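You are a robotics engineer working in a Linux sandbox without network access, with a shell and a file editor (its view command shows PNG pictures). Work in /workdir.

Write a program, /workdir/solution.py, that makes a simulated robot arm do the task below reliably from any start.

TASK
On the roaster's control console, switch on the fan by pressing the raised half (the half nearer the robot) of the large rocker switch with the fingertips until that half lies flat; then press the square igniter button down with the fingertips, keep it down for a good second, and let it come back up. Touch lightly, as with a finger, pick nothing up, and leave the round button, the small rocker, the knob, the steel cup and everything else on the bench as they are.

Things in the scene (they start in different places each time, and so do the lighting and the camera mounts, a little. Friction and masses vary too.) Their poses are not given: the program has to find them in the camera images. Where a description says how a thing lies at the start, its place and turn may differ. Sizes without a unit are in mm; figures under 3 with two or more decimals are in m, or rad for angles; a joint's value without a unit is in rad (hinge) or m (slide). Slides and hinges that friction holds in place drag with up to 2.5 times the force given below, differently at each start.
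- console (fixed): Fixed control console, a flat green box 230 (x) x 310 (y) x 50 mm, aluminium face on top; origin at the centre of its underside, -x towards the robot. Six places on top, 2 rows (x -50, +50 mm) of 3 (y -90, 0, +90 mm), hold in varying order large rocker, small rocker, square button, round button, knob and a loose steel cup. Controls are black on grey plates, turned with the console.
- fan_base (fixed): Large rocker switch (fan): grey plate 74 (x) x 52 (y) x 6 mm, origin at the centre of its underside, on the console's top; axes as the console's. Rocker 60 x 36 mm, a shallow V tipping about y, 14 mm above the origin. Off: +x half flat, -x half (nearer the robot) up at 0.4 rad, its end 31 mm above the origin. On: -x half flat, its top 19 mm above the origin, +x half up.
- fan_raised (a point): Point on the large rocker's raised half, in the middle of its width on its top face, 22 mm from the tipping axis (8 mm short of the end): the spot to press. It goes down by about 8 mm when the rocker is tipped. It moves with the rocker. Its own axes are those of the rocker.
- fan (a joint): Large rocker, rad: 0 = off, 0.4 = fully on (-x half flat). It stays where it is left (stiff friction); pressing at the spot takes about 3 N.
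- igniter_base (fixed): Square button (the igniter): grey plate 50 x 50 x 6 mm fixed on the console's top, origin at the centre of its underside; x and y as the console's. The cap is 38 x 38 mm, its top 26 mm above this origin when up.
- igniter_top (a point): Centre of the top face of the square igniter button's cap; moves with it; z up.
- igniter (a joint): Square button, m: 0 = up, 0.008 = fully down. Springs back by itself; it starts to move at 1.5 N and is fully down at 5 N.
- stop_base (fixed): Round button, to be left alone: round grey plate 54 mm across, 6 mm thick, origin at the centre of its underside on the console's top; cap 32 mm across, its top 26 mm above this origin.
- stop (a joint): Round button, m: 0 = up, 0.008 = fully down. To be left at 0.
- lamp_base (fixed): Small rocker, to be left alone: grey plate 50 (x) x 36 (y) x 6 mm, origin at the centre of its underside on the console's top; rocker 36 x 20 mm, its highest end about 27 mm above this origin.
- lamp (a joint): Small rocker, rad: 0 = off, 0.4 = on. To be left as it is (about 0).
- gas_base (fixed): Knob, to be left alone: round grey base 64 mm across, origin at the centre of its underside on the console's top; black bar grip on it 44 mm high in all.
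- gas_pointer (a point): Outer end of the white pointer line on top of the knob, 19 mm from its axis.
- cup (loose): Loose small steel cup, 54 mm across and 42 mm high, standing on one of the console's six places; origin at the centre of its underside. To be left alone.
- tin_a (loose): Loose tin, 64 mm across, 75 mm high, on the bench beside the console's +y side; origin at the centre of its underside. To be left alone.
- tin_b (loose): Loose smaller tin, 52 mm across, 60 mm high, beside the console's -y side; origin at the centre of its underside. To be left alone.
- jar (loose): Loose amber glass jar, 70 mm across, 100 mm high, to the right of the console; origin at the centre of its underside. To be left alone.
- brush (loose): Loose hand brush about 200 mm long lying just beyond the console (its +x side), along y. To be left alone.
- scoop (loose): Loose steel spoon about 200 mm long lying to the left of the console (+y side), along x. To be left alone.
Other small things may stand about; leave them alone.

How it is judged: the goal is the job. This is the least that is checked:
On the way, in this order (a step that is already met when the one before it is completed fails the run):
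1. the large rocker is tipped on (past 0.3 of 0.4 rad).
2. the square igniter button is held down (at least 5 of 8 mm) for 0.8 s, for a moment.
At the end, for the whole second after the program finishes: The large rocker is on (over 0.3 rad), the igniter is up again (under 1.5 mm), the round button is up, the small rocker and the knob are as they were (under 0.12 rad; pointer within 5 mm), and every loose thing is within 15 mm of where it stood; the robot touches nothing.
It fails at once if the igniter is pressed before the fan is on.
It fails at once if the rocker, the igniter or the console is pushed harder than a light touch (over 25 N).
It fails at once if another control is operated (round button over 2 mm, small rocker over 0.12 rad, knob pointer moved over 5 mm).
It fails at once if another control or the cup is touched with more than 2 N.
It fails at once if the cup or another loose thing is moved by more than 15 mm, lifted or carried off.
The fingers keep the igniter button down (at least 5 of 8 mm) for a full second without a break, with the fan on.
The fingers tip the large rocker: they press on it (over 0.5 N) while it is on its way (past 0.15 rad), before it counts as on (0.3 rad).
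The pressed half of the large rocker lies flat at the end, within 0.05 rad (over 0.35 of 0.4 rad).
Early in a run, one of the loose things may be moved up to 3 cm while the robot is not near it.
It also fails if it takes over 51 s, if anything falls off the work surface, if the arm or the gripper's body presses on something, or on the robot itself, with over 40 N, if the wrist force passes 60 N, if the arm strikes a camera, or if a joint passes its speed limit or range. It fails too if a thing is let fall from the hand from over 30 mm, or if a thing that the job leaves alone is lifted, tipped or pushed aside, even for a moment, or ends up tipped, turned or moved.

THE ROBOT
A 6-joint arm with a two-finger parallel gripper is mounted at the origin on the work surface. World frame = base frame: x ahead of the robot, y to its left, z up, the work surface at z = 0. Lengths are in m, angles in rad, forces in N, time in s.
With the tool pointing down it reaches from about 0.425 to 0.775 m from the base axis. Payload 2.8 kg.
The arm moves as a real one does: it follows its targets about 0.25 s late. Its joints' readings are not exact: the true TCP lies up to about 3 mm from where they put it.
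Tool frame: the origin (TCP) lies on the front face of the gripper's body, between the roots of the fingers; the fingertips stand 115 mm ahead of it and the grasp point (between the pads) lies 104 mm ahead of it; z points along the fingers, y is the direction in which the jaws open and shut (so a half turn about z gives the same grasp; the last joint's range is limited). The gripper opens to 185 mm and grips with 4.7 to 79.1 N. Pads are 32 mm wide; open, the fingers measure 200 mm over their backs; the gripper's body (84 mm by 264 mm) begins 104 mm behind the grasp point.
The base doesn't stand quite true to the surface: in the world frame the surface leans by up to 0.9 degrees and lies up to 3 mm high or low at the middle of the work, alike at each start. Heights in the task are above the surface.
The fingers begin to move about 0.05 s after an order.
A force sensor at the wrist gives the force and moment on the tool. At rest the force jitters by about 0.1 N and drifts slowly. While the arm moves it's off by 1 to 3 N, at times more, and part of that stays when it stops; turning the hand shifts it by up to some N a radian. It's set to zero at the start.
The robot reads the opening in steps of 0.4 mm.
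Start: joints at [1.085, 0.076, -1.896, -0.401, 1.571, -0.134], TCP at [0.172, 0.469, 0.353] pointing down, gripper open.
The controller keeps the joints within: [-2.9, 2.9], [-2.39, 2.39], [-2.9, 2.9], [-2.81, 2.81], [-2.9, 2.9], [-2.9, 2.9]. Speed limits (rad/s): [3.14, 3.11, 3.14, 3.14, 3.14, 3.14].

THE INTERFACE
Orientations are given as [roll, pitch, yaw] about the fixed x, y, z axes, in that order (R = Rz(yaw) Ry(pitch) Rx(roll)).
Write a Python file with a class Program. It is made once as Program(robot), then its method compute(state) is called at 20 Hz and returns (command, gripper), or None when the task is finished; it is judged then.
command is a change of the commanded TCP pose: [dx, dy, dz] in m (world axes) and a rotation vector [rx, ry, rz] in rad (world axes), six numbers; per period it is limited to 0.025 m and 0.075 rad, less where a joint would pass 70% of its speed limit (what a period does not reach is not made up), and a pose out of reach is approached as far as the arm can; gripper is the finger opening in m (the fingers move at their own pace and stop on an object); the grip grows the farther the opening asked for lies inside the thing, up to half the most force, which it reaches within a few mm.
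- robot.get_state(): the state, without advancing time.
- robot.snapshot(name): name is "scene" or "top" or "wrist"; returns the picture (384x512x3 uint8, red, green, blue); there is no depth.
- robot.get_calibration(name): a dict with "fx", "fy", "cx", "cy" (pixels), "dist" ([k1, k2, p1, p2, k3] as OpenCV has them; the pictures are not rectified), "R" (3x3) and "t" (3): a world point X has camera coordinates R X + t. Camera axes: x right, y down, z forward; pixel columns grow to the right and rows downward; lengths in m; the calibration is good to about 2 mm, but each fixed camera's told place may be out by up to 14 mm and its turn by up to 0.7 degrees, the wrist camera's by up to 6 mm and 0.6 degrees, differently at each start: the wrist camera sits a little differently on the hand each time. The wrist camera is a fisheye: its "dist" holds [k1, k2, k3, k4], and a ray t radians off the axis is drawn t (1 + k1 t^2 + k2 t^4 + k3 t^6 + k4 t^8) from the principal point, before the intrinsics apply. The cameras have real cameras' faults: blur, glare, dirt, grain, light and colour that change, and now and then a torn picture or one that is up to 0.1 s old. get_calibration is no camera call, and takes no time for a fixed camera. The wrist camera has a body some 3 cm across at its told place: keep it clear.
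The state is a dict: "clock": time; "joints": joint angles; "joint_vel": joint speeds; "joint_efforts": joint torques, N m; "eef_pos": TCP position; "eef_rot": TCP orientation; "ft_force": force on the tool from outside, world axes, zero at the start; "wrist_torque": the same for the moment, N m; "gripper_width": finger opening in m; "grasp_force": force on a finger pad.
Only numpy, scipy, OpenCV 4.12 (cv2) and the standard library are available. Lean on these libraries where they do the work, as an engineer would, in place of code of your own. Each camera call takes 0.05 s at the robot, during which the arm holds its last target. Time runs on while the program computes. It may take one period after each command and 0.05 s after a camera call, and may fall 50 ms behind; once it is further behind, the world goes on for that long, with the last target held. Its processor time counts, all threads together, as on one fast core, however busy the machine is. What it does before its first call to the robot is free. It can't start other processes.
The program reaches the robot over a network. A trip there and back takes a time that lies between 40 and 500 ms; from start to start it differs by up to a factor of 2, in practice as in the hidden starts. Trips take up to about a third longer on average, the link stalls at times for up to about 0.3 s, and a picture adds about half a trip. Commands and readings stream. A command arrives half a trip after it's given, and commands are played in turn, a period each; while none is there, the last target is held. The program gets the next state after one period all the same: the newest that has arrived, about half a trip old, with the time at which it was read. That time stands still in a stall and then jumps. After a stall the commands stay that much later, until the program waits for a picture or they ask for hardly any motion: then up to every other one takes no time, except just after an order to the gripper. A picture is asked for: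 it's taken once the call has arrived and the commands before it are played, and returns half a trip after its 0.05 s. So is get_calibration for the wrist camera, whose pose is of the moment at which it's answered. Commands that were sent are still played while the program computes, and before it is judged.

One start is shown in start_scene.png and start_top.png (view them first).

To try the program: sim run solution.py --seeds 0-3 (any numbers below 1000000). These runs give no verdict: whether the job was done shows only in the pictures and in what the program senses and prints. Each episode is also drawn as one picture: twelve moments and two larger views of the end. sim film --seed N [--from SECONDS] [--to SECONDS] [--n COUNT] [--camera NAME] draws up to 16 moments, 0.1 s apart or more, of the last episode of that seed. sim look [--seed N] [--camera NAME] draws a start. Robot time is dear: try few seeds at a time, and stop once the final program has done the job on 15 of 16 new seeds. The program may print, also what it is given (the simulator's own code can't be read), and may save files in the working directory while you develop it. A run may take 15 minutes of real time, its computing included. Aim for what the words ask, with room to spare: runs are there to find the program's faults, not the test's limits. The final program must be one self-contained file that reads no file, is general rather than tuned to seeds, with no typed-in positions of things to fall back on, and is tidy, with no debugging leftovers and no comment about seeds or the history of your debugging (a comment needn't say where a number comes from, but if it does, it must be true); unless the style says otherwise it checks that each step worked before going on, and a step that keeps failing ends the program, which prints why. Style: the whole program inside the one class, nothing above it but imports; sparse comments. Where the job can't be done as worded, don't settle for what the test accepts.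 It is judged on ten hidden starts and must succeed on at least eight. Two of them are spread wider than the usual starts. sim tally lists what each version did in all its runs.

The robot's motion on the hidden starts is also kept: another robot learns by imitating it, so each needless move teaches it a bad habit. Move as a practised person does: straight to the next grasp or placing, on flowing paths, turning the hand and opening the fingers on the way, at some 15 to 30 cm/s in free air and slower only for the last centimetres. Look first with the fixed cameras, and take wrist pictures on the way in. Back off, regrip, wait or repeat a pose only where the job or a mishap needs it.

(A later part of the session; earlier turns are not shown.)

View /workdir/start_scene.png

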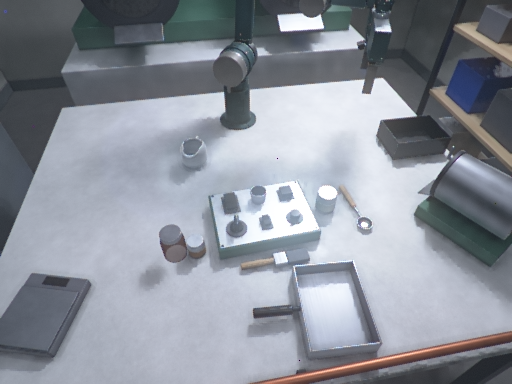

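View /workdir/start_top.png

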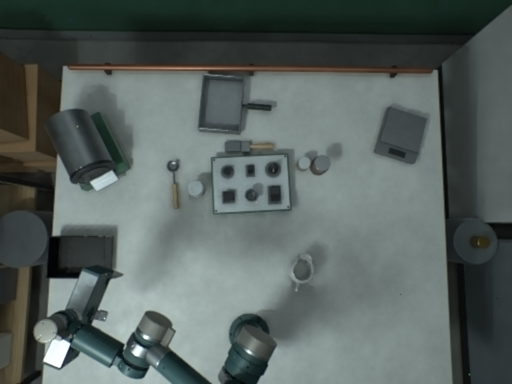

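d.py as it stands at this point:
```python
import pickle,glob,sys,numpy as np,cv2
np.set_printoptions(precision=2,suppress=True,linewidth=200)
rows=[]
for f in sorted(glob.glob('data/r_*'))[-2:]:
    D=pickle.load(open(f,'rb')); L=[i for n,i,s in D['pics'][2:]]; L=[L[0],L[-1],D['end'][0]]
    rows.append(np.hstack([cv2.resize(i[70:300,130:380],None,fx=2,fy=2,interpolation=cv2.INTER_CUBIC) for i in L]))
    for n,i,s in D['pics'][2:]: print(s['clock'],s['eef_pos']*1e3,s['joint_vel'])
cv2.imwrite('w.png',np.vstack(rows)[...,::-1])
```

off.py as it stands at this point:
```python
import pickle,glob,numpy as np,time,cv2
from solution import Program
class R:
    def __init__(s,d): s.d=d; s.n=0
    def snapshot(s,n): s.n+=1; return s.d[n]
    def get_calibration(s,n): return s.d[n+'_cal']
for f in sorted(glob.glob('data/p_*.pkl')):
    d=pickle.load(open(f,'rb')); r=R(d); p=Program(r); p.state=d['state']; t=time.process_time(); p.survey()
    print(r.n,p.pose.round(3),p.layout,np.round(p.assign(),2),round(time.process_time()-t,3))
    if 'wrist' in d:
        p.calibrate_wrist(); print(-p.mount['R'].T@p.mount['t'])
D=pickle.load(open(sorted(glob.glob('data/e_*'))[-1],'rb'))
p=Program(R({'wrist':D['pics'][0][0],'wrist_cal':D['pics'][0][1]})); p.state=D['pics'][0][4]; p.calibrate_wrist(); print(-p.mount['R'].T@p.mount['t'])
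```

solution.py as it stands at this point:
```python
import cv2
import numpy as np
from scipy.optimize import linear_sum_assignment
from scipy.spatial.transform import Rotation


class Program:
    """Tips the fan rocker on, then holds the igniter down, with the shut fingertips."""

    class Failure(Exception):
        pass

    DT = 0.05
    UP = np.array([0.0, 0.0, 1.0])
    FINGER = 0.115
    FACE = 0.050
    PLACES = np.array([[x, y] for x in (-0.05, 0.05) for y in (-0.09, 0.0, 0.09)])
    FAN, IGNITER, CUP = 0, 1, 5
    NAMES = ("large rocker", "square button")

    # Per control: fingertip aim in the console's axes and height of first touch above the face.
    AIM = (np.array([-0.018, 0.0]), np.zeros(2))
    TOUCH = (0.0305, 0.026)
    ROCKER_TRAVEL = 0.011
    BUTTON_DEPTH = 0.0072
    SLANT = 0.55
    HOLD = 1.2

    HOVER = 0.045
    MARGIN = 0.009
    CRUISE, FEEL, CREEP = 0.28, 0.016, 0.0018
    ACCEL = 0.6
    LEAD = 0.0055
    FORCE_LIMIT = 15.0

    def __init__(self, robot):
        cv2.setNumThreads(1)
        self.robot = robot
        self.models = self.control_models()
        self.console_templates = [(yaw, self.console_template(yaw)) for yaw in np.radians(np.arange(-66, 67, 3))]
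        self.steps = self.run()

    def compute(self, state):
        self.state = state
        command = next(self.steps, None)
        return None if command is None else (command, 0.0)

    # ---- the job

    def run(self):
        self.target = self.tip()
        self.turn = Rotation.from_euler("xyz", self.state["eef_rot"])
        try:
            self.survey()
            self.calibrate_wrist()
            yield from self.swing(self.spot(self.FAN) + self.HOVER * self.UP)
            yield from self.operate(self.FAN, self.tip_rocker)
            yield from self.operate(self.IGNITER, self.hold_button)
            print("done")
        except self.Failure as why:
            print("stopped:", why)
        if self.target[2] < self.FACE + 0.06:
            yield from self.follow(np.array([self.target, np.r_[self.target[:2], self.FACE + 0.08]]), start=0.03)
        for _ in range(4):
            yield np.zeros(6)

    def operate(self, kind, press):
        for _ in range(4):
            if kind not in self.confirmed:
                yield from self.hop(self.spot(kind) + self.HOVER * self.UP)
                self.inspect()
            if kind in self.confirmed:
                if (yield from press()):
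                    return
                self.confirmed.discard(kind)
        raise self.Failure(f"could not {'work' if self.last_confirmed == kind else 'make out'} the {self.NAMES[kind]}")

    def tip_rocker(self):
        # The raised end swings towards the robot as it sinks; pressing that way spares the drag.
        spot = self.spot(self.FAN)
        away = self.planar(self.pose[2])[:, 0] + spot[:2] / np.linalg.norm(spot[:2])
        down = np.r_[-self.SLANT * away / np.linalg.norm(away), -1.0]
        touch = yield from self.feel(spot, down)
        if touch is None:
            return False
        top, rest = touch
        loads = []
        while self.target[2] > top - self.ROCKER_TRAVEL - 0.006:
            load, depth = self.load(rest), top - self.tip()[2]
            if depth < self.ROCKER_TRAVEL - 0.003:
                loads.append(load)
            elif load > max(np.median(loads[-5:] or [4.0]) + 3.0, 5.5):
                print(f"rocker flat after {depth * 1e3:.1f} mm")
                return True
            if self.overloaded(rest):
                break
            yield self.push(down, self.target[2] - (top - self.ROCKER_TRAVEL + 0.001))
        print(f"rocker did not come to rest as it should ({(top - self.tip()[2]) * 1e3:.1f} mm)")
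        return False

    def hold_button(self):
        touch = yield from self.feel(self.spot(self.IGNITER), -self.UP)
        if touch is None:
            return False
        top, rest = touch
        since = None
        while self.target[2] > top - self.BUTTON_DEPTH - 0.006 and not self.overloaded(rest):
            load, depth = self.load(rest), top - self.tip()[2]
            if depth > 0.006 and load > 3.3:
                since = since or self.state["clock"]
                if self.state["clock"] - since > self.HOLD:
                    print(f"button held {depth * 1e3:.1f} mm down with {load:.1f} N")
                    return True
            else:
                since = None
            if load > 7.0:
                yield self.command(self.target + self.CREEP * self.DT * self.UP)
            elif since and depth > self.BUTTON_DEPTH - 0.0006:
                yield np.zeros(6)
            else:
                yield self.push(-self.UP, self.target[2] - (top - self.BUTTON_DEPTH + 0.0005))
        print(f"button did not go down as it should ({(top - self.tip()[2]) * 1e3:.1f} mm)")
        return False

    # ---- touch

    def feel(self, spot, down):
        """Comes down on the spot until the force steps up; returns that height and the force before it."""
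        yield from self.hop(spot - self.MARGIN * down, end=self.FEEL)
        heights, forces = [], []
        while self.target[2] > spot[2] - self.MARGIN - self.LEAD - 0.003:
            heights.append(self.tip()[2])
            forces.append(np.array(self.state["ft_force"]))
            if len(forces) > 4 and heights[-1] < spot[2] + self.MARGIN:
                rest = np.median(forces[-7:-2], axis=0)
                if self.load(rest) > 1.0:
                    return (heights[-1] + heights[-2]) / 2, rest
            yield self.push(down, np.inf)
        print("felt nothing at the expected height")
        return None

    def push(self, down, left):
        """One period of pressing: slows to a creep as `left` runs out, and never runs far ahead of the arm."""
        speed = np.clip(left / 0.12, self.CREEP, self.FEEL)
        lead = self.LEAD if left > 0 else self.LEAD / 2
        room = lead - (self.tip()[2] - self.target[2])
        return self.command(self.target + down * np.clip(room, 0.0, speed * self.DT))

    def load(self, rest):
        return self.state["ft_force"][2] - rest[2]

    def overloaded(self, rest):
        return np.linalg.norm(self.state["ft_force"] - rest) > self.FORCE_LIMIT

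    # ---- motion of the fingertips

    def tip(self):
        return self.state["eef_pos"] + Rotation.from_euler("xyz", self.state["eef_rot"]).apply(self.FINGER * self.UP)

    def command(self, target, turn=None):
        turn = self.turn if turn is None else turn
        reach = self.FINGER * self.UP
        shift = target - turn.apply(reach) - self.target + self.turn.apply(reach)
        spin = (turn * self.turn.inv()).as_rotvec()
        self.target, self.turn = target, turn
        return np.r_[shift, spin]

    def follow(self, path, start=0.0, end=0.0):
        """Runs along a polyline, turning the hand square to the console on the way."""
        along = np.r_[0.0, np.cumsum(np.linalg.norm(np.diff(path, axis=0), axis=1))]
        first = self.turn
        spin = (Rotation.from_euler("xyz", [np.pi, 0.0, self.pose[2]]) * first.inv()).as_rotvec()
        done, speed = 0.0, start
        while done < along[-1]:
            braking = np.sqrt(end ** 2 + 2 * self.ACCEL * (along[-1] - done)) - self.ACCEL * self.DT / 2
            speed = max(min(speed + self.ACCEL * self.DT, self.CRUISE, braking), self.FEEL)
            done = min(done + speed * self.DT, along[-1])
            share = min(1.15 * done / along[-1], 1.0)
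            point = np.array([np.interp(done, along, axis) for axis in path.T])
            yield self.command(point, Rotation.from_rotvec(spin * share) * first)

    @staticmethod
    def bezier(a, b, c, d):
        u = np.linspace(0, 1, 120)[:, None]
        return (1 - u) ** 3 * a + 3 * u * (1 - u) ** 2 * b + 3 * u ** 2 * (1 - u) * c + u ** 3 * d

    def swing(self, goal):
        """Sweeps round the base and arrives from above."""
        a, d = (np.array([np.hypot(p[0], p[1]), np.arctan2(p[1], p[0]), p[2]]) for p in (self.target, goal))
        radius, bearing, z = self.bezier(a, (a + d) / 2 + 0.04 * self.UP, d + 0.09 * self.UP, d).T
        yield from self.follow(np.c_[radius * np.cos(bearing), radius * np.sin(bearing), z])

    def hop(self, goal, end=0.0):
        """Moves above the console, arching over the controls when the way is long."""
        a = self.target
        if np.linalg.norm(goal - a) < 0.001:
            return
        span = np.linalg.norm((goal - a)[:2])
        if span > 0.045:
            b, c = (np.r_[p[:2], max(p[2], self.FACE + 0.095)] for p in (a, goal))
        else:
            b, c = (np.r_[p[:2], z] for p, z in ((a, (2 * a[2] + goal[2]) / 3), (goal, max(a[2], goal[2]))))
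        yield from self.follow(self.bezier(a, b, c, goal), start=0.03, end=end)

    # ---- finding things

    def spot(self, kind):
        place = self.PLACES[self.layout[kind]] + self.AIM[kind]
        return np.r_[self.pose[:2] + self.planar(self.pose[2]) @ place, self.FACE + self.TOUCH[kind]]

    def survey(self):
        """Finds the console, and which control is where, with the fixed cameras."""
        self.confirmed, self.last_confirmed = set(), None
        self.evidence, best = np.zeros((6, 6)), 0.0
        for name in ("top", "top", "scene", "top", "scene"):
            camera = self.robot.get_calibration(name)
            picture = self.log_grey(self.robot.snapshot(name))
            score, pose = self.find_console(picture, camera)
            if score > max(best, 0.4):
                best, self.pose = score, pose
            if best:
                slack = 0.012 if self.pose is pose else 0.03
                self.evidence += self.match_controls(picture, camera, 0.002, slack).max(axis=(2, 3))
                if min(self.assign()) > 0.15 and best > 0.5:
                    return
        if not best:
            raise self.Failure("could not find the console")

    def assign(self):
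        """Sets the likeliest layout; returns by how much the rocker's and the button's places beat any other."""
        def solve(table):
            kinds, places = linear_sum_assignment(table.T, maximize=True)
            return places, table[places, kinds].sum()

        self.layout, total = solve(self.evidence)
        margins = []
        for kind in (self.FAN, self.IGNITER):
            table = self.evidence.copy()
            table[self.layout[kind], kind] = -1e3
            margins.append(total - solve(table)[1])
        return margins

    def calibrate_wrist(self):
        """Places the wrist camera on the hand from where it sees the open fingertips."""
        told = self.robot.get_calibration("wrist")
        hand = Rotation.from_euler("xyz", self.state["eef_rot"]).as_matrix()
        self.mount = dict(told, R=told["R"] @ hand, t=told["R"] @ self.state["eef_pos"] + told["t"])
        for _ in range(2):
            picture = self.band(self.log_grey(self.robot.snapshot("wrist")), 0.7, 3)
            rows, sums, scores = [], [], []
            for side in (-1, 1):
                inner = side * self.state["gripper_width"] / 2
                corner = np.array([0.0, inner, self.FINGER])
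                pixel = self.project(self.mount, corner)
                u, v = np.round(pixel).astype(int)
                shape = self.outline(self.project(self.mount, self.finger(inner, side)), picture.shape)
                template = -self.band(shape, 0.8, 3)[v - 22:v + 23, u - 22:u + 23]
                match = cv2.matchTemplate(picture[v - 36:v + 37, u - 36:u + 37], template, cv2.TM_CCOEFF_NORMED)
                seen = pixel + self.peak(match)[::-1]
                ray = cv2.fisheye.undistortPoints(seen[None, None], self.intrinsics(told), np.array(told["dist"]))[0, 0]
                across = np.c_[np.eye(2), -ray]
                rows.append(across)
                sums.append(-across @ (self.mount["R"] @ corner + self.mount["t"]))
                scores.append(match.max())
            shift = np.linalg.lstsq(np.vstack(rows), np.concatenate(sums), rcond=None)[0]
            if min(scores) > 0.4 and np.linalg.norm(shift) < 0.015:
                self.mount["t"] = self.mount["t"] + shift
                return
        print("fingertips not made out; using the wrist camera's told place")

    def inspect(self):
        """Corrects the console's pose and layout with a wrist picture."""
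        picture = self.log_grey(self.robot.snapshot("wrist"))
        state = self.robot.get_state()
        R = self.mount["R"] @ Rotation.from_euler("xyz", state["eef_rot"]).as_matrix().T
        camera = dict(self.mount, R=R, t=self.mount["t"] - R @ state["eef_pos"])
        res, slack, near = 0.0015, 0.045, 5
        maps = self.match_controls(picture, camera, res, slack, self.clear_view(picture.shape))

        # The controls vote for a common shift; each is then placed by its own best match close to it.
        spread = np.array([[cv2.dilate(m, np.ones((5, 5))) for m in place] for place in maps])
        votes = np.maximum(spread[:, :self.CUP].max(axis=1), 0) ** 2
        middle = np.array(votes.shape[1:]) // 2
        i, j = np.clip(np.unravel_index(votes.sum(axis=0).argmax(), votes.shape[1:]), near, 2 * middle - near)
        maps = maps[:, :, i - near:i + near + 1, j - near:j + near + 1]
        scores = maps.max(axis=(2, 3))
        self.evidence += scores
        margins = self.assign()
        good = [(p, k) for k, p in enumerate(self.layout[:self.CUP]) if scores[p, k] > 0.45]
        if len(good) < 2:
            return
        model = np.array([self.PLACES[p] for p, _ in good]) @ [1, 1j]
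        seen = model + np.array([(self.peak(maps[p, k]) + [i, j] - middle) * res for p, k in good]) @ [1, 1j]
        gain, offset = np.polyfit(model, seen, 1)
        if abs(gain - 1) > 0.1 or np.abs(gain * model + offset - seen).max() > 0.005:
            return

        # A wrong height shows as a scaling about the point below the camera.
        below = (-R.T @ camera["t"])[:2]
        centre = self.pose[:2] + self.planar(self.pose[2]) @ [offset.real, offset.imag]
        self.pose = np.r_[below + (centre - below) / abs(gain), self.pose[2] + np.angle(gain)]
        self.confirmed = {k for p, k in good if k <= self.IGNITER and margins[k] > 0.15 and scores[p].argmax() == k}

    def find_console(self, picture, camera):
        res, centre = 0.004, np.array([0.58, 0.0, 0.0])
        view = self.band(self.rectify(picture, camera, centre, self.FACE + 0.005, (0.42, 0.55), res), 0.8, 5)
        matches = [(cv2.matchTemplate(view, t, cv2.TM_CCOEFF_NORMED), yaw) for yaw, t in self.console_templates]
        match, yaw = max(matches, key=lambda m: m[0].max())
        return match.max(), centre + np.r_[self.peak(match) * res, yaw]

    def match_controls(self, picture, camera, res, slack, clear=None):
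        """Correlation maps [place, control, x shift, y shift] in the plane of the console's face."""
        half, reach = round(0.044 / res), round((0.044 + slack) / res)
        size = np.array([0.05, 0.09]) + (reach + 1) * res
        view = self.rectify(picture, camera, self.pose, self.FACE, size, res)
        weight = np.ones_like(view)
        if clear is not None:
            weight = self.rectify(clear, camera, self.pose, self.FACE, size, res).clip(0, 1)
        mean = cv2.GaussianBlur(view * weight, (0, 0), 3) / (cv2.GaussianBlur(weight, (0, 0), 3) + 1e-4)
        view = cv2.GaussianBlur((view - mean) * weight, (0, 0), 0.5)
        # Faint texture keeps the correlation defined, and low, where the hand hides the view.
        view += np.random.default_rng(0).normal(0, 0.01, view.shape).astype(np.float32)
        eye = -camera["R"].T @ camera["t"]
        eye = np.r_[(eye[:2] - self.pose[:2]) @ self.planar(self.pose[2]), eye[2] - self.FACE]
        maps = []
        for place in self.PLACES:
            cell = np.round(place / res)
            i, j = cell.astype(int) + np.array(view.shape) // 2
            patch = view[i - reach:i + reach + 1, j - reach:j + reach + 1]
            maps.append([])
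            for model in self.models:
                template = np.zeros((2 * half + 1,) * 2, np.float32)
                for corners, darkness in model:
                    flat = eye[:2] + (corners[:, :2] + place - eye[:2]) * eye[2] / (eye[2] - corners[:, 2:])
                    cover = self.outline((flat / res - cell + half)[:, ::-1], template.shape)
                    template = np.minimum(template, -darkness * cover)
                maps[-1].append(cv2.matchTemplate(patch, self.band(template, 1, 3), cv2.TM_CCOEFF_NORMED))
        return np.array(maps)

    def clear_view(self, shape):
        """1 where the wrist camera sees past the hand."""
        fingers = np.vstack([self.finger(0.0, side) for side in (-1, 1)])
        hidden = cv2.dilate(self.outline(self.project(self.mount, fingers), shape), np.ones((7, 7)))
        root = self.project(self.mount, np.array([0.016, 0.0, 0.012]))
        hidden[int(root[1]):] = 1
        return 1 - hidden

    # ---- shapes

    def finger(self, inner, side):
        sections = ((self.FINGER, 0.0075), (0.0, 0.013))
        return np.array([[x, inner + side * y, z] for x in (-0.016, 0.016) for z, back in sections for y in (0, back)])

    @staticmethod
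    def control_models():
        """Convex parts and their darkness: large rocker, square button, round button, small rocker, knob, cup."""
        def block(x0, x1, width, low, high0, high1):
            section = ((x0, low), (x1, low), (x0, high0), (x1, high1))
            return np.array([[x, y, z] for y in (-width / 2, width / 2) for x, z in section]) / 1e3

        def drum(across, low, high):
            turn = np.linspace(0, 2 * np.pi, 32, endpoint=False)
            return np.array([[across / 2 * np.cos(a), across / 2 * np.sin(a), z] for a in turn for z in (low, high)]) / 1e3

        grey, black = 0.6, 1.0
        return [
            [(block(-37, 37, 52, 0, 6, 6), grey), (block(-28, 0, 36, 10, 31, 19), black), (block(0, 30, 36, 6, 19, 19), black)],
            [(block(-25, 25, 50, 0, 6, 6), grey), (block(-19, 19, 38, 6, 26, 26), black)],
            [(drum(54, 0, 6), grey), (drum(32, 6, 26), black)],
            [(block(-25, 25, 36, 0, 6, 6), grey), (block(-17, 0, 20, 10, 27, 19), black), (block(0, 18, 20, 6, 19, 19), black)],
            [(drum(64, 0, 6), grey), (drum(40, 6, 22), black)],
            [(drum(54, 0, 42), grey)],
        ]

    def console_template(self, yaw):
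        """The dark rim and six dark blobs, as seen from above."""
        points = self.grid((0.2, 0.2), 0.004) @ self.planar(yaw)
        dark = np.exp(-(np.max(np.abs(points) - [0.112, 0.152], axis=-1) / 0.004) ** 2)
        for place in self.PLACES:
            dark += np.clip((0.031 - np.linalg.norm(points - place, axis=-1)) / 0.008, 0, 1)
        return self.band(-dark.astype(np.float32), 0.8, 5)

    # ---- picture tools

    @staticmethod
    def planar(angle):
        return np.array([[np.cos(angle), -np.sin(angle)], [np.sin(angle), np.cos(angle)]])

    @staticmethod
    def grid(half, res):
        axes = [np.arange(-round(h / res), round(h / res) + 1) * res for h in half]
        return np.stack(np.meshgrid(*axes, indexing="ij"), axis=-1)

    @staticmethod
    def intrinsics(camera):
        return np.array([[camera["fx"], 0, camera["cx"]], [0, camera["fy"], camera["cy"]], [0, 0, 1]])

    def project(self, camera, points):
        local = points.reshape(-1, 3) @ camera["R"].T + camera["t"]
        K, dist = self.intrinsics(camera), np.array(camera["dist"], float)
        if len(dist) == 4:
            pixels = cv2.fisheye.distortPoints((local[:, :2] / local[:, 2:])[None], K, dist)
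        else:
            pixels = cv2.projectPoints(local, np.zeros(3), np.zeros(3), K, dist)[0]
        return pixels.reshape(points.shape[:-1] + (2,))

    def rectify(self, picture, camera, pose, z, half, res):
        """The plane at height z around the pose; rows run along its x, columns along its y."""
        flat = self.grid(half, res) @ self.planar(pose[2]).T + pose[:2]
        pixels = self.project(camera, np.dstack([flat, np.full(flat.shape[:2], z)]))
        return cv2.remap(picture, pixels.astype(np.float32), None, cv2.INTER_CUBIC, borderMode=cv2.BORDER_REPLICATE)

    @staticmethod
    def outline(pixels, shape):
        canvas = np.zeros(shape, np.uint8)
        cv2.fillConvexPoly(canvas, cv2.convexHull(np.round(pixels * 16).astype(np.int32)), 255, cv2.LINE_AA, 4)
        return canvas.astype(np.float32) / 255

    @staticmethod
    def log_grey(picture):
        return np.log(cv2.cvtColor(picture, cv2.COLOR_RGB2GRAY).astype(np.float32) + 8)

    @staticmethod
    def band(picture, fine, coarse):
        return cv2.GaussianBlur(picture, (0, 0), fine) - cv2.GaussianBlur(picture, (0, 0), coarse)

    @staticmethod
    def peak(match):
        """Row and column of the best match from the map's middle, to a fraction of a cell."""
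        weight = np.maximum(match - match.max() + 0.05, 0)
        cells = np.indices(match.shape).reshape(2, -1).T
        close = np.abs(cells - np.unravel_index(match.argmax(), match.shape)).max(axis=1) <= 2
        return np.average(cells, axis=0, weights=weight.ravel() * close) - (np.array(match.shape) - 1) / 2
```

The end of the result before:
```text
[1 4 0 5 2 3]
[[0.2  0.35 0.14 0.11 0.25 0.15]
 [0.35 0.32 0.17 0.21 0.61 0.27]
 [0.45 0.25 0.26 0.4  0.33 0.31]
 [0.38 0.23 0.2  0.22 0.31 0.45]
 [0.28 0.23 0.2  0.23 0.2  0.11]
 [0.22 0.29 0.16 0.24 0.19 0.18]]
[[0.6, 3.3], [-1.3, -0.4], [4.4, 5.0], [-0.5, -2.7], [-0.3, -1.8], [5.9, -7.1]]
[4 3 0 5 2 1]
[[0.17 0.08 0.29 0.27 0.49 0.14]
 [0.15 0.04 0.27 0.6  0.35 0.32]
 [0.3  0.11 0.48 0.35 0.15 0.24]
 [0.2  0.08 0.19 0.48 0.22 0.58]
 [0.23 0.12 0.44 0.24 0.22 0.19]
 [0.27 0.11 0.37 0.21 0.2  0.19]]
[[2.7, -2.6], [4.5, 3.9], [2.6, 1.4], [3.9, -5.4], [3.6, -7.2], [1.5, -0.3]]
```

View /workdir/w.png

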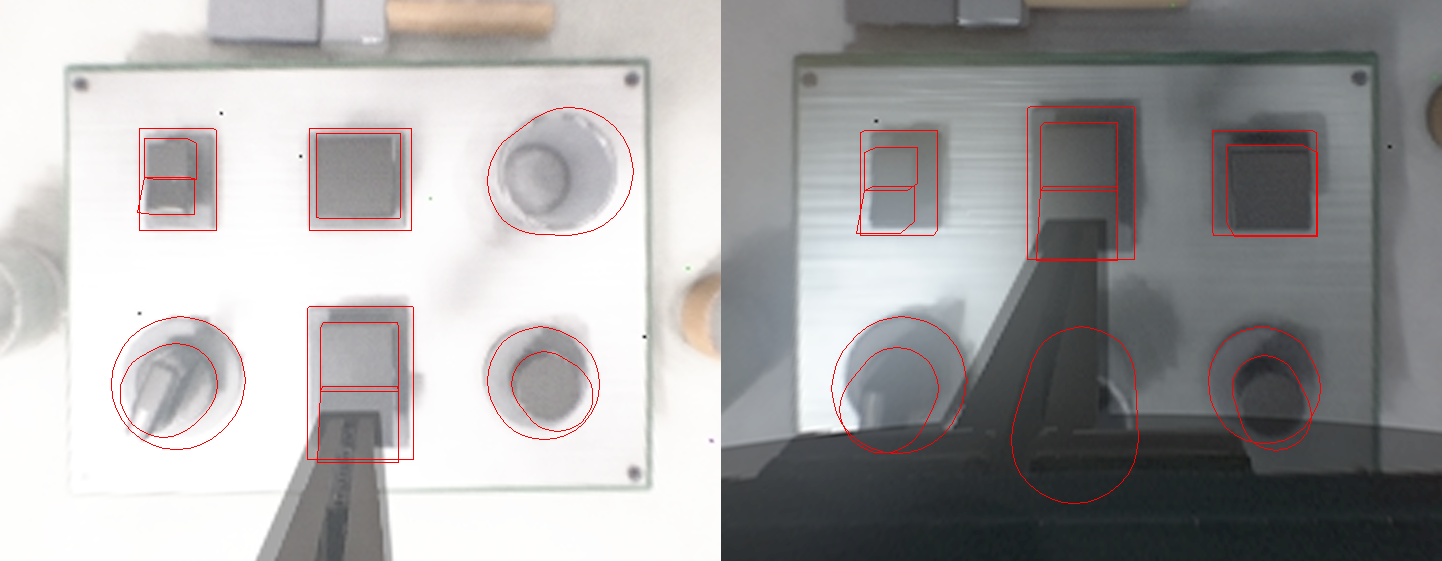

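```bash
cd /workdir; python3 - <<'E'
s=open('solution.py').read()
a=s.index('    def follow('); b=s.index('    @staticmethod\n    def bezier')
s=s[:a]+'''    def follow(self, path, start=0.0, end=0.0):
        """Runs along a path, easing off in its bends and turning the hand square to the console on the way."""
        legs = np.diff(path, axis=0)
        lengths = np.linalg.norm(legs, axis=1)
        along = np.r_[0.0, np.cumsum(lengths)]
        bend = np.linalg.norm(np.diff(legs / lengths[:, None], axis=0), axis=1) / lengths[1:]
        squared = np.r_[start ** 2, np.minimum(self.CRUISE ** 2, 1.5 * self.ACCEL / (bend + 1e-6)), end ** 2]
        gain = 2 * self.ACCEL * along
        squared = gain + np.minimum.accumulate(squared - gain)
        squared = np.minimum.accumulate((squared + gain)[::-1])[::-1] - gain
        speed = np.sqrt(np.maximum(squared, 1e-8))
        times = np.r_[0.0, np.cumsum(2 * lengths / (speed[1:] + speed[:-1]))]
        first = self.turn
        spin = (Rotation.from_euler("xyz", [np.pi, 0.0, self.pose[2]]) * first.inv()).as_rotvec()
        for t in np.linspace(0, times[-1], max(round(times[-1] / self.DT), 1) + 1)[1:]:
            share = min(t / times[-1] / 0.85, 1.0)
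            point = np.array([np.interp(t, times, axis) for axis in path.T])
            yield self.command(point, Rotation.from_rotvec(spin * share ** 2 * (3 - 2 * share)) * first)

'''+s[b:]
a=s.index('    def swing('); b=s.index('    def hop(')
s=s[:a]+'''    def swing(self, goal):
        """Sweeps round the base and arrives straight from above."""
        over = goal + 0.03 * self.UP
        a, d = (np.array([np.hypot(p[0], p[1]), np.arctan2(p[1], p[0]), p[2]]) for p in (self.target, over))
        radius, bearing, z = self.bezier(a, (a + d) / 2 + 0.04 * self.UP, d + 0.07 * self.UP, d).T
        sweep = np.c_[radius * np.cos(bearing), radius * np.sin(bearing), z]
        yield from self.follow(np.vstack([sweep, np.linspace(over, goal, 30)[1:]]))

'''+s[b:]
s=s.replace('HOVER = 0.045','HOVER = 0.055')
open('solution.py','w').write(s)
E
(cat solution.py wrap.txt; cat <<'E'
    def operate(s,kind,press):
        if kind==0:
            s.D['pose0']=s.pose.copy(); s.D['ev']=s.evidence.copy(); s.D['target']=s.target.copy(); s.D['before']=s.state
            s.robot.snapshot('wrist')
            for i in range(6): yield np.zeros(6)
E
) > dev.py; mkdir -p old; mv data/r_* old; sim run dev.py --seeds 2-11 | grep -v drawn
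cat > d.py <<'E'
import pickle,glob,sys,numpy as np,cv2
np.set_printoptions(precision=1,suppress=True,linewidth=200)
L=[]
for f in sorted(glob.glob('data/r_*')):
    D=pickle.load(open(f,'rb')); n,i,s=D['pics'][-1]; L.append(i[40:300,100:420])
    print([(n,s['clock']) for n,i,s in D['pics']],(D['before']['eef_pos']-D['end'][1]['eef_pos'])*1e3,(s['eef_pos']-D['end'][1]['eef_pos'])*1e3,(D['log'][-1][2]-D['target'])*1e3,-D['mount']['R'].T@D['mount']['t']*1e3)
cv2.imwrite('w.png',np.vstack([np.hstack(L[:5]),np.hstack(L[5:])])[...,::-1])
E
python3 d.py
```

View /workdir/w.png

```text
seed 2: ran (6.16 s, 0.1 s of it while the program computed)
  peaks (forces smoothed over 0.04 s; joint_speed as a share of its limit): {'wrist_N': 1.17, 'joint_speed': 0.18}
  printed:
    done
    data/r_1799214005148.pkl
seed 3: ran (5.6 s, 0.11 s of it while the program computed)
  peaks (forces smoothed over 0.04 s; joint_speed as a share of its limit): {'wrist_N': 1.2, 'joint_speed': 0.18}
  printed:
    done
    data/r_1799214004937.pkl
seed 4: ran (5.12 s, 0.11 s of it while the program computed)
  peaks (forces smoothed over 0.04 s; joint_speed as a share of its limit): {'wrist_N': 1.27, 'joint_speed': 0.22}
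  printed:
    done
    data/r_1799214004699.pkl
seed 5: ran (5.53 s, 0.11 s of it while the program computed)
  peaks (forces smoothed over 0.04 s; joint_speed as a share of its limit): {'wrist_N': 1.19, 'joint_speed': 0.17}
  printed:
    done
    data/r_1799214004926.pkl
seed 6: ran (5.61 s, 0.08 s of it while the program computed)
  peaks (forces smoothed over 0.04 s; joint_speed as a share of its limit): {'wrist_N': 1.25, 'joint_speed': 0.19}
  printed:
    done
    data/r_1799214008877.pkl
seed 7: ran (5.2 s, 0.08 s of it while the program computed)
  peaks (forces smoothed over 0.04 s; joint_speed as a share of its limit): {'wrist_N': 1.61, 'joint_speed': 0.15}
  printed:
    done
    data/r_1799214008896.pkl
seed 8: ran (6.0 s, 0.08 s of it while the program computed)
  peaks (forces smoothed over 0.04 s; joint_speed as a share of its limit): {'wrist_N': 1.62, 'joint_speed': 0.17}
  printed:
    done
    data/r_1799214009404.pkl
seed 9: ran (5.71 s, 0.08 s of it while the program computed)
  peaks (forces smoothed over 0.04 s; joint_speed as a share of its limit): {'wrist_N': 1.19, 'joint_speed': 0.17}
  printed:
    done
    data/r_1799214009244.pkl
seed 10: ran (6.49 s, 0.08 s of it while the program computed)
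  peaks (forces smoothed over 0.04 s; joint_speed as a share of its limit): {'wrist_N': 1.53, 'joint_speed': 0.16}
  printed:
    done
    data/r_1799214012959.pkl
seed 11: ran (4.92 s, 0.08 s of it while the program computed)
  peaks (forces smoothed over 0.04 s; joint_speed as a share of its limit): {'wrist_N': 1.22, 'joint_speed': 0.17}
  printed:
    done
    data/r_1799214012672.pkl
10 run
[('top', 0.1083), ('wrist', 0.4083), ('wrist', 3.15)] [ 1.2  4.2 28.9] [ 0.3  1.1 13.1] [0.6 0.2 1.6] [ 80.1  13.8 -94.4]
[('top', 0.1333), ('wrist', 0.475), ('wrist', 3.5167)] [ 1.3  5.6 36.9] [ 1.3  0.5 14.1] [0.7 0.1 1.7] [ 76.2  12.1 -92.1]
[('top', 0.1083), ('wrist', 0.425), ('wrist', 3.625)] [ 1.9  3.7 30.9] [ 1.2  0.4 13.9] [0.7 0.1 1.7] [ 80.7  14.1 -88.4]
[('top', 0.1417), ('wrist', 0.525), ('wrist', 4.1167)] [ 3.1  4.9 35.5] [ 1.   0.2 12.7] [ 0.6 -0.1  1.6] [ 85.4  12.4 -91.6]
[('top', 0.1333), ('wrist', 0.45), ('wrist', 3.575)] [-1.  26.8 60.3] [-0.3  1.  10.9] [0.5 0.3 1.5] [ 81.6  12.4 -86.3]
[('top', 0.1), ('wrist', 0.3667), ('wrist', 3.2417)] [-5.8 10.4 46.4] [ 0.6  1.2 12. ] [0.6 0.5 1.6] [ 81.5  15.1 -88.6]
[('top', 0.125), ('wrist', 0.4417), ('wrist', 3.7083)] [ 1.4  3.9 32.1] [ 1.4  0.1 13.2] [0.7 0.1 1.7] [ 80.6  11.5 -89.1]
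[('top', 0.1583), ('wrist', 0.475), ('wrist', 3.975)] [ 1.6 28.6 60.5] [ 2.2  0.8 12.5] [0.8 0.3 1.6] [ 82.6  15.4 -88.7]
[('top', 0.1167), ('wrist', 0.4167), ('wrist', 2.925)] [ 0.1  4.5 32.9] [ 1.2  0.9 14. ] [0.8 0.4 1.7] [ 86.  11. -92.]
[('top', 0.1083), ('wrist', 0.3917), ('wrist', 4.325)] [ 2.4 10.4 42.8] [ 1.   0.4 10.9] [0.6 0.1 1.6] [ 84.7  17.9 -93.3]
```

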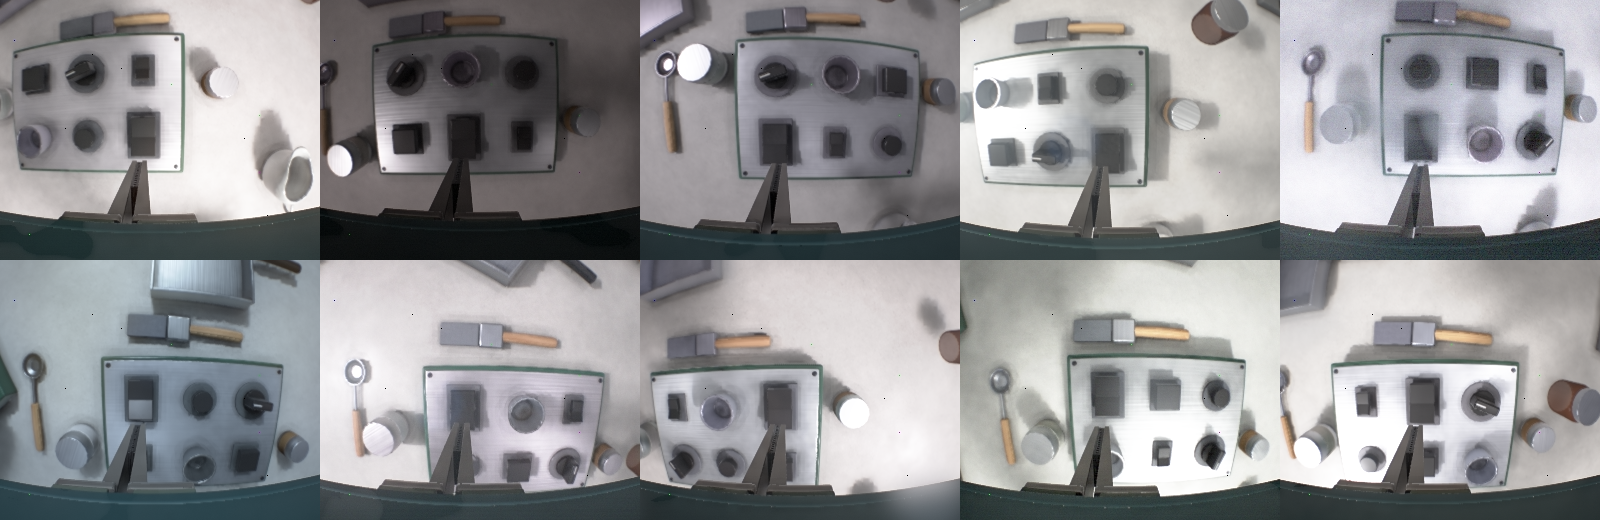

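```bash
cd /workdir; python3 - <<'E'
s=open('solution.py').read()
a=s.index('    # ---- finding things')
s=s[:a]+'''    # ---- finding things

    def spot(self, kind):
        place = self.PLACES[self.layout[kind]] + self.AIM[kind]
        return np.r_[self.pose[:2] + self.planar(self.pose[2]) @ place, self.FACE + self.TOUCH[kind]]

    def survey(self):
        """Finds the console, and which control is where, with the fixed cameras."""
        for name in ("top", "top", "scene", "top", "scene"):
            camera = self.robot.get_calibration(name)
            picture = self.log_grey(self.robot.snapshot(name))
            fit, pose, scores = self.fit_console(picture, camera, self.find_console(picture, camera), 0.002, 0.012)
            if fit > self.GOOD_FIT:
                self.pose = pose
                self.evidence += scores
                if min(self.assign()) > self.CLEAR_LEAD:
                    return
        if self.pose is None:
            raise self.Failure("could not find the console")

    def assign(self):
        """Sets the likeliest layout; returns by how much the rocker's and the button's places beat any other."""
        def solve(table):
            kinds, places = linear_sum_assignment(table.T, maximize=True)
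            return places, table[places, kinds].sum()

        self.layout, total = solve(self.evidence)
        margins = []
        for kind in (self.FAN, self.IGNITER):
            table = self.evidence.copy()
            table[self.layout[kind], kind] = -1e3
            margins.append(total - solve(table)[1])
        return margins

    def calibrate_wrist(self):
        """Places the wrist camera on the hand from where it sees the open fingertips."""
        told = self.robot.get_calibration("wrist")
        hand = Rotation.from_euler("xyz", self.state["eef_rot"]).as_matrix()
        self.mount = dict(told, R=told["R"] @ hand, t=told["R"] @ self.state["eef_pos"] + told["t"])
        for _ in range(2):
            field = self.slopes(self.log_grey(self.robot.snapshot("wrist")))
            rows, sums, scores = [], [], []
            for side in (-1, 1):
                inner = side * self.state["gripper_width"] / 2
                corner = np.array([0.0, inner, self.FINGER])
                pixel = self.project(self.mount, corner)[::-1]
                points, normals = self.outline(self.project(self.mount, self.finger(inner, side))[:, ::-1], 1.0)
                end = np.linalg.norm(points - pixel, axis=1) < 25
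                score, offset = self.search(field, points[end], normals[end], 14)
                seen = (pixel + offset)[None, None, ::-1]
                ray = cv2.fisheye.undistortPoints(seen.copy(), self.intrinsics(told), np.array(told["dist"]))[0, 0]
                across = np.c_[np.eye(2), -ray]
                rows.append(across)
                sums.append(-across @ (self.mount["R"] @ corner + self.mount["t"]))
                scores.append(score)
            shift = np.linalg.lstsq(np.vstack(rows), np.concatenate(sums), rcond=None)[0]
            self.dbg = scores
            if min(scores) > 0.5 and np.linalg.norm(shift) < 0.013:
                self.mount["t"] = self.mount["t"] + shift
                return
        print("fingertips not made out; using the wrist camera's told place")

    def inspect(self):
        """Corrects the console's pose and layout with a wrist picture."""
        picture = self.log_grey(self.robot.snapshot("wrist"))
        state = self.robot.get_state()
        R = self.mount["R"] @ Rotation.from_euler("xyz", state["eef_rot"]).as_matrix().T
        camera = dict(self.mount, R=R, t=self.mount["t"] - R @ state["eef_pos"])
        fit, pose, scores = self.fit_console(picture, camera, self.pose, 0.0015, 0.045, self.clear_view(picture.shape))
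        if fit > self.GOOD_FIT:
            self.pose = pose
            self.evidence += scores
            margins = self.assign()
            self.confirmed = {kind for kind, place in enumerate(self.layout[:2])
                              if margins[kind] > self.CLEAR_LEAD and scores[place].argmax() == kind
                              and scores[place, kind] > 0.3}

    def find_console(self, picture, camera):
        """Rough x, y and yaw of the console anywhere on the bench."""
        res, centre = 0.004, np.array([0.58, 0.0, 0.0])
        view = self.band(self.rectify(picture, camera, centre, (0.42, 0.55), res))
        matches = [(cv2.matchTemplate(view, t, cv2.TM_CCOEFF_NORMED), yaw) for yaw, t in self.console_templates]
        match, yaw = max(matches, key=lambda m: m[0].max())
        return centre + np.r_[self.peak(match) * res, yaw]

    def fit_console(self, picture, camera, pose, res, slack, clear=None):
        """Fits the console's edges near `pose`; returns the fit, the better pose and scores [place, control]."""
        half = np.array([0.145, 0.185]) + slack
        field = self.slopes(self.rectify(picture, camera, pose, half, res))
        visible = np.ones(field.shape[:2], np.float32)
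        if clear is not None:
            visible = self.rectify(clear, camera, pose, half, res).clip(0, 1)
        field *= visible[..., None]
        middle = np.array(field.shape[:2]) // 2
        eye = -camera["R"].T @ camera["t"]
        eye = np.r_[(eye[:2] - pose[:2]) @ self.planar(pose[2]), eye[2] - self.FACE]

        def placed(edges, fit):
            turn = self.planar(fit[2] / 100)
            return edges[0] @ turn.T * (1 + fit[3] / 100) / res + fit[:2] + middle, edges[1] @ turn.T

        # A fit is a shift in cells, a turn in 0.01 rad and a scaling in percent.
        face = self.outline(self.FACE_CORNERS, 2 * res)
        parts = [(face[0], -face[1])]
        if self.layout is not None:
            parts += [self.edges(self.models[k], self.PLACES[p], eye, 2 * res) for k, p in enumerate(self.layout[:5])]
        whole = [np.vstack(column) for column in zip(*parts)]
        tries = []
        for turn in (-2, 0, 2):
            for scale in (0,) if clear is None else (-7, -4, -1, 2):
                score, offset = self.search(field, *placed(whole, np.array([0, 0, turn, scale])), round(slack / res))
                tries.append((score, np.r_[offset, turn, scale]))
        fit = max(tries, key=lambda t: t[0])[1]
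        fit = minimize(lambda f: -self.support(field, *placed(whole, f)), fit, method="Nelder-Mead",
                       options=dict(initial_simplex=np.vstack([fit, fit + np.eye(4)]), xatol=0.1, maxfev=120)).x
        points, normals = placed(whole, fit)
        quality = self.support(field, points, normals) / max(self.sample(visible, points).mean(), 0.3)

        # A wrong height shows as a scaling about the point below the camera.
        centre = eye[:2] + (fit[:2] * res - eye[:2]) / (1 + fit[3] / 100)
        eye = np.r_[(eye[:2] - centre) @ self.planar(fit[2] / 100), eye[2] / (1 + fit[3] / 100)]
        scores = [[self.support(field, *placed(self.edges(model, place, eye, res), fit)) for model in self.models]
                  for place in self.PLACES]
        self.dbg = quality, fit, np.array(scores)
        return quality, pose + np.r_[self.planar(pose[2]) @ centre, fit[2] / 100], np.array(scores)

    def clear_view(self, shape):
        """1 where the wrist camera sees past the hand."""
        fingers = self.project(self.mount, np.vstack([self.finger(0.0, side) for side in (-1, 1)]))
        hidden = cv2.fillConvexPoly(np.zeros(shape, np.float32), cv2.convexHull(fingers.astype(np.int32)), 1)
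        hidden[int(self.project(self.mount, np.array([0.016, 0.0, 0.012]))[1]):] = 1
        return 1 - cv2.dilate(hidden, np.ones((7, 7)))

    # ---- shapes

    def finger(self, inner, side):
        sections = ((self.FINGER, 0.0075), (0.0, 0.013))
        return np.array([[x, inner + side * y, z] for x in (-0.016, 0.016) for z, back in sections for y in (0, back)])

    @staticmethod
    def control_models():
        """Plate and top part of the large rocker, square button, round button, small rocker and knob; the cup."""
        def prism(width, *section):
            return np.array([[x, y, z] for y in (-width / 2, width / 2) for x, z in section]) / 1e3

        def block(length, width, low, high):
            return prism(width, *((x, z) for x in (-length / 2, length / 2) for z in (low, high)))

        def drum(across, low, high):
            turn = np.linspace(0, 2 * np.pi, 24, endpoint=False)
            return np.array([[across / 2 * np.cos(a), across / 2 * np.sin(a), z] for a in turn for z in (low, high)]) / 1e3

        return [
            [block(74, 52, 0, 6), prism(36, (-26, 30), (-29, 21), (0, 9), (30, 9), (30, 19))],
            [block(50, 50, 0, 6), block(38, 38, 6, 26)],
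            [drum(54, 0, 6), drum(32, 6, 26)],
            [block(50, 36, 0, 6), prism(20, (-15, 26), (-18, 18), (0, 9), (18, 9), (18, 19))],
            [drum(64, 0, 6)],
            [drum(54, 0, 42)],
        ]

    def edges(self, model, place, eye, spacing):
        """A control's outlines as they fall on the console's face, seen from `eye`."""
        outlines = [self.outline(eye[:2] + (part[:, :2] + place - eye[:2]) * eye[2] / (eye[2] - part[:, 2:]), spacing)
                    for part in model]
        return [np.vstack(column) for column in zip(*outlines)]

    def console_template(self, yaw):
        """The dark rim and six dark blobs, as seen from above."""
        points = self.grid((0.2, 0.2), 0.004) @ self.planar(yaw)
        dark = np.exp(-(np.max(np.abs(points) - [0.112, 0.152], axis=-1) / 0.004) ** 2)
        for place in self.PLACES:
            dark += np.clip((0.031 - np.linalg.norm(points - place, axis=-1)) / 0.008, 0, 1)
        return self.band(-dark.astype(np.float32))

    # ---- picture tools

    @staticmethod
    def planar(angle):
        return np.array([[np.cos(angle), -np.sin(angle)], [np.sin(angle), np.cos(angle)]])

    @staticmethod
    def grid(half, res):
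        axes = [np.arange(-round(h / res), round(h / res) + 1) * res for h in half]
        return np.stack(np.meshgrid(*axes, indexing="ij"), axis=-1)

    @staticmethod
    def intrinsics(camera):
        return np.array([[camera["fx"], 0, camera["cx"]], [0, camera["fy"], camera["cy"]], [0, 0, 1]])

    def project(self, camera, points):
        local = points.reshape(-1, 3) @ camera["R"].T + camera["t"]
        K, dist = self.intrinsics(camera), np.array(camera["dist"], float)
        if len(dist) == 4:
            pixels = cv2.fisheye.distortPoints((local[:, :2] / local[:, 2:])[None], K, dist)
        else:
            pixels = cv2.projectPoints(local, np.zeros(3), np.zeros(3), K, dist)[0]
        return pixels.reshape(points.shape[:-1] + (2,))

    def rectify(self, picture, camera, pose, half, res):
        """The plane of the console's face around `pose`; rows count along its x, columns along its y."""
        flat = self.grid(half, res) @ self.planar(pose[2]).T + pose[:2]
        pixels = self.project(camera, np.dstack([flat, np.full(flat.shape[:2], self.FACE)]))
        return cv2.remap(picture, pixels.astype(np.float32), None, cv2.INTER_CUBIC, borderMode=cv2.BORDER_REPLICATE)

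    @staticmethod
    def log_grey(picture):
        return np.log(cv2.cvtColor(picture, cv2.COLOR_RGB2GRAY).astype(np.float32) + 8)

    @staticmethod
    def band(picture):
        return cv2.GaussianBlur(picture, (0, 0), 0.8) - cv2.GaussianBlur(picture, (0, 0), 5)

    @staticmethod
    def slopes(picture):
        """The direction in which the picture brightens, near unit length on any clear edge."""
        slope = np.dstack(np.gradient(cv2.GaussianBlur(picture, (0, 0), 0.7)))
        return cv2.GaussianBlur(slope / np.sqrt((slope ** 2).sum(axis=2, keepdims=True) + 0.04 ** 2), (0, 0), 0.7)

    @staticmethod
    def outline(corners, spacing):
        """Evenly spaced points round the convex hull, and their outward normals."""
        hull = corners[cv2.convexHull(corners.astype(np.float32), returnPoints=False).ravel()]
        sides = np.roll(hull, -1, axis=0) - hull
        lengths = np.linalg.norm(sides, axis=1) + 1e-12
        ends = np.cumsum(lengths)
        along = np.arange(spacing / 2, ends[-1], spacing)
        i = np.searchsorted(ends, along)
        heading = sides[i] / lengths[i, None]
        return hull[i] + heading * (along - ends[i] + lengths[i])[:, None], heading[:, ::-1] * [1, -1]

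    @staticmethod
    def sample(field, points):
        return cv2.remap(field, points[None, :, ::-1].astype(np.float32), None, cv2.INTER_LINEAR)[0]

    def support(self, field, points, normals):
        return (self.sample(field, points) * normals).sum(axis=1).mean()

    def search(self, field, points, normals, reach):
        """The best support within `reach` cells, and the shift that gives it."""
        cells = np.round(points).astype(int)
        low, high = cells.min(axis=0), cells.max(axis=0) + 1
        template = np.zeros((*(high - low), 2), np.float32)
        np.add.at(template, tuple((cells - low).T), normals / len(normals))
        region = field[low[0] - reach:high[0] + reach, low[1] - reach:high[1] + reach]
        match = cv2.matchTemplate(region, template, cv2.TM_CCORR)
        return match.max(), self.peak(match)

    @staticmethod
    def peak(match):
        """Row and column of the best match from the map's middle, to a fraction of a cell."""
        weight = np.maximum(match - match.max() + 0.05, 0)
        cells = np.indices(match.shape).reshape(2, -1).T
        close = np.abs(cells - np.unravel_index(match.argmax(), match.shape)).max(axis=1) <= 2
        return np.average(cells, axis=0, weights=weight.ravel() * close) - (np.array(match.shape) - 1) / 2
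'''
s=s.replace('import linear_sum_assignment','import linear_sum_assignment, minimize')
s=s.replace('''    FAN, IGNITER, CUP = 0, 1, 5
''','''    FACE_CORNERS = np.array([[x, y] for x in (-0.111, 0.111) for y in (-0.151, 0.151)])
    FAN, IGNITER = 0, 1
    GOOD_FIT, CLEAR_LEAD = 0.3, 0.15
''')
s=s.replace('''        self.steps = self.run()
''','''        self.pose = self.layout = None
        self.evidence = np.zeros((6, 6))
        self.confirmed = set()
        self.steps = self.run()
''')
open('solution.py','w').write(s)
E
cat > off.py <<'E'
import pickle,glob,numpy as np,time,cv2
from solution import Program
np.set_printoptions(precision=2,suppress=True,linewidth=220)
class R:
    def __init__(s,d): s.d=d; s.n=0
    def snapshot(s,n): s.n+=1; return s.d[n]
    def get_calibration(s,n): return s.d[n+'_cal']
    def get_state(s): return s.d['state']
for f in sorted(glob.glob('data/p_*.pkl')):
    d=pickle.load(open(f,'rb')); r=R(d); p=Program(r); p.state=d['state']; t=time.process_time(); p.survey()
    print(r.n,p.pose*100,p.layout,np.round(p.assign(),2),round(time.process_time()-t,3),round(p.dbg[0],2),p.dbg[1],p.dbg[2][p.layout,range(6)])
    q=Program(r); L=q.log_grey(d['scene']); c=d['scene_cal']; a,b,q.evidence=q.fit_console(L,c,q.find_console(L,c),.002,.012)
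    print('      scene',round(a,2),(b-p.pose)*100,np.round(q.assign(),2),q.layout)
for f in sorted(glob.glob('data/r_*.pkl')):
    D=pickle.load(open(f,'rb')); d={'top':D['pics'][0][1],'top_cal':D['cal']['top'],'wrist':D['pics'][1][1],'wrist_cal':D['cal']['wrist']}
    r=R(d); p=Program(r); p.state=D['log'][0][3]; p.survey(); p.calibrate_wrist(); print(f,np.array(p.dbg),-p.mount['R'].T@p.mount['t']*1e3,p.pose*1e3,p.layout,np.array(p.assign()))
    a=p.pose.copy(),p.evidence.copy()
    for im,st in (D['pics'][2][1:],D['end']):
        p.pose,p.evidence=a[0].copy(),a[1].copy(); d['wrist']=im; d['state']=st; t=time.process_time(); p.inspect(); t=time.process_time()-t
        S=p.dbg[2]; print('    ',round(t,3),p.pose*1e3,round(p.dbg[0],2),p.dbg[1],p.confirmed,S[p.layout,range(6)],np.sort(S[p.layout[:2]])[:,-2])
E
python3 off.py
```

```text
3 [ 52.33   1.13 -38.78] [1 4 0 5 2 3] [1.14 0.23] 0.539 0.61 [-2.84 -0.27 -2.13 -0.9 ] [0.74 0.65 0.7  0.77 0.84 0.44]
      scene 0.6 [-0.06  0.03 -0.22] [0.3  0.26] [1 4 0 5 2 3]
2 [47.63 16.92 29.41] [4 1 0 5 2 3] [0.51 0.16] 0.342 0.75 [-0.77  0.34  3.23 -3.58] [0.72 0.47 0.76 0.81 0.81 0.81]
      scene 0.49 [ 3.98 -4.84  0.44] [0.03 0.06] [2 4 5 3 1 0]
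2 [ 55.16  -6.46 -15.69] [0 2 5 4 1 3] [0.23 0.29] 0.348 0.77 [ 0.    0.5   0.02 -2.7 ] [0.68 0.87 0.48 0.8  0.82 0.8 ]
      scene 0.27 [ 1.97  1.35 -0.06] [0.   0.05] [1 0 4 2 5 3]
5 [ 54.79 -15.14 -32.15] [2 4 0 1 5 3] [0.82 0.07] 0.867 0.3 [ 0.87  1.79 -3.74 -3.53] [ 0.31  0.25  0.4   0.07  0.2  -0.  ]
      scene 0.29 [ 8.3  -1.85 -3.3 ] [0.   0.05] [3 5 1 0 4 2]
2 [ 52.26   8.75 -43.7 ] [0 5 1 3 4 2] [0.74 0.29] 0.352 0.87 [-0.47 -0.67 -1.81 -3.68] [0.84 0.85 0.85 0.82 0.94 0.68]
      scene 0.67 [-2.16 -0.32  1.17] [0.23 0.13] [0 5 1 3 4 2]
4 [59.29  2.68 -5.22] [1 3 4 0 2 5] [0.36 0.21] 0.633 0.78 [-0.51  0.23  0.02 -3.62] [0.81 0.72 0.5  0.83 0.77 0.77]
      scene 0.45 [ 0.77 -0.24  0.09] [0.08 0.07] [4 0 3 1 2 5]
2 [54.6  -7.34 -6.58] [2 1 5 3 0 4] [0.57 0.22] 0.332 0.82 [-0.25  0.11 -1.35 -2.62] [0.79 0.59 0.84 0.83 0.92 0.82]
      scene 0.75 [-1.31  0.74 -0.08] [0.4  0.27] [2 4 5 3 0 1]
2 [ 52.37   6.22 -16.59] [3 0 4 5 2 1] [0.87 0.21] 0.346 0.86 [-0.61 -0.68 -0.88 -2.61] [0.85 0.86 0.68 0.85 0.85 0.88]
      scene 0.42 [ 1.46  0.58 -0.95] [0.06 0.01] [3 1 0 5 4 2]
3 [56.15 15.87 -4.03] [5 0 4 2 3 1] [0.81 0.41] 0.519 0.49 [-1.41  0.61  1.2  -3.35] [0.71 0.58 0.81 0.74 0.68 0.48]
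      scene 0.39 [ 2.67 -2.12  0.16] [0. 0.] [2 5 3 4 0 1]
3 [ 56.17 -13.41  -1.6 ] [4 1 2 5 3 0] [1.01 0.71] 0.526 0.67 [-1.25  0.06 -1.6  -2.93] [0.69 0.75 0.76 0.75 0.77 0.58]
      scene 0.41 [ 2.68 -0.57  0.09] [0.06 0.04] [0 4 3 5 1 2]
5 [57.83 -9.22 50.21] [5 1 4 3 2 0] [0.25 0.02] 0.867 0.38 [-6.13  2.83 -2.15  0.37] [0.51 0.54 0.21 0.64 0.54 0.14]
      scene 0.47 [0.3  0.2  0.36] [0.05 0.02] [0 1 3 5 4 2]
2 [ 57.24   8.59 -14.89] [5 2 3 1 0 4] [0.7  0.19] 0.36 0.83 [ 0.38 -0.76  0.82 -2.21] [0.85 0.87 0.51 0.88 0.89 0.83]
      scene 0.43 [ 0.58 -2.18  0.65] [0.07 0.01] [3 4 1 5 2 0]
5 [49.85  7.06 10.64] [5 4 3 1 0 2] [0.03 0.33] 0.904 0.48 [-4.16  1.96  0.17  0.72] [0.52 0.62 0.86 0.63 0.77 0.28]
      scene 0.48 [ 1.07  0.11 -0.23] [0.03 0.07] [0 1 3 4 5 2]
2 [ 58.86  11.84 -56.68] [1 2 4 3 0 5] [0.7  0.22] 0.359 0.82 [-0.32  0.23  0.92 -2.03] [0.72 0.82 0.76 0.7  0.87 0.48]
      scene 0.42 [-0.51 -2.02 -0.38] [0.08 0.  ] [5 4 3 2 1 0]
2 [53.12 -3.95 27.78] [2 5 1 3 0 4] [0.26 0.19] 0.326 0.77 [ 0.61 -0.32  1.6  -2.46] [0.64 0.45 0.82 0.82 0.87 0.88]
      scene 0.25 [ 3.5   0.79 -0.51] [0.01 0.01] [3 4 1 5 2 0]
2 [ 53.71   0.1  -27.95] [2 1 5 0 4 3] [0.63 0.17] 0.318 0.83 [ 0.09 -0.24 -1.77 -2.07] [0.76 0.79 0.74 0.74 0.93 0.61]
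      scene 0.45 [ 0.43 -1.25 -0.74] [0.12 0.1 ] [3 0 4 5 1 2]
data/r_1799214004699.pkl [0.93 0.94] [ 80.18  13.78 -96.6 ] [ 522.56   87.48 -436.99] [0 5 1 3 4 2] [0.74 0.29]
     0.132 [ 525.32   85.39 -415.9 ] 0.73 [ 2.65 -5.82  2.11 -7.52] {0, 1} [0.65 0.64 0.82 0.78 0.83 0.44] [0.58 0.59]
     0.13 [ 526.23   86.83 -415.7 ] 0.69 [ 2.67 -3.03  2.13 -5.05] {0, 1} [0.53 0.58 0.8  0.82 0.81 0.47] [0.51 0.54]
Traceback (most recent call last):
  File "/workdir/off.py", line 16, in <module>
    r=R(d); p=Program(r); p.state=D['log'][0][3]; p.survey(); p.calibrate_wrist(); print(f,np.array(p.dbg),-p.mount['R'].T@p.mount['t']*1e3,p.pose*1e3,p.layout,np.array(p.assign()))
                                                  ~~~~~~~~^^
  File "/workdir/solution.py", line 226, in survey
    camera = self.robot.get_calibration(name)
  File "/workdir/off.py", line 7, in get_calibration
    def get_calibration(s,n): return s.d[n+'_cal']
                                     ~~~^^^^^^^^^^
KeyError: 'scene_cal'
```

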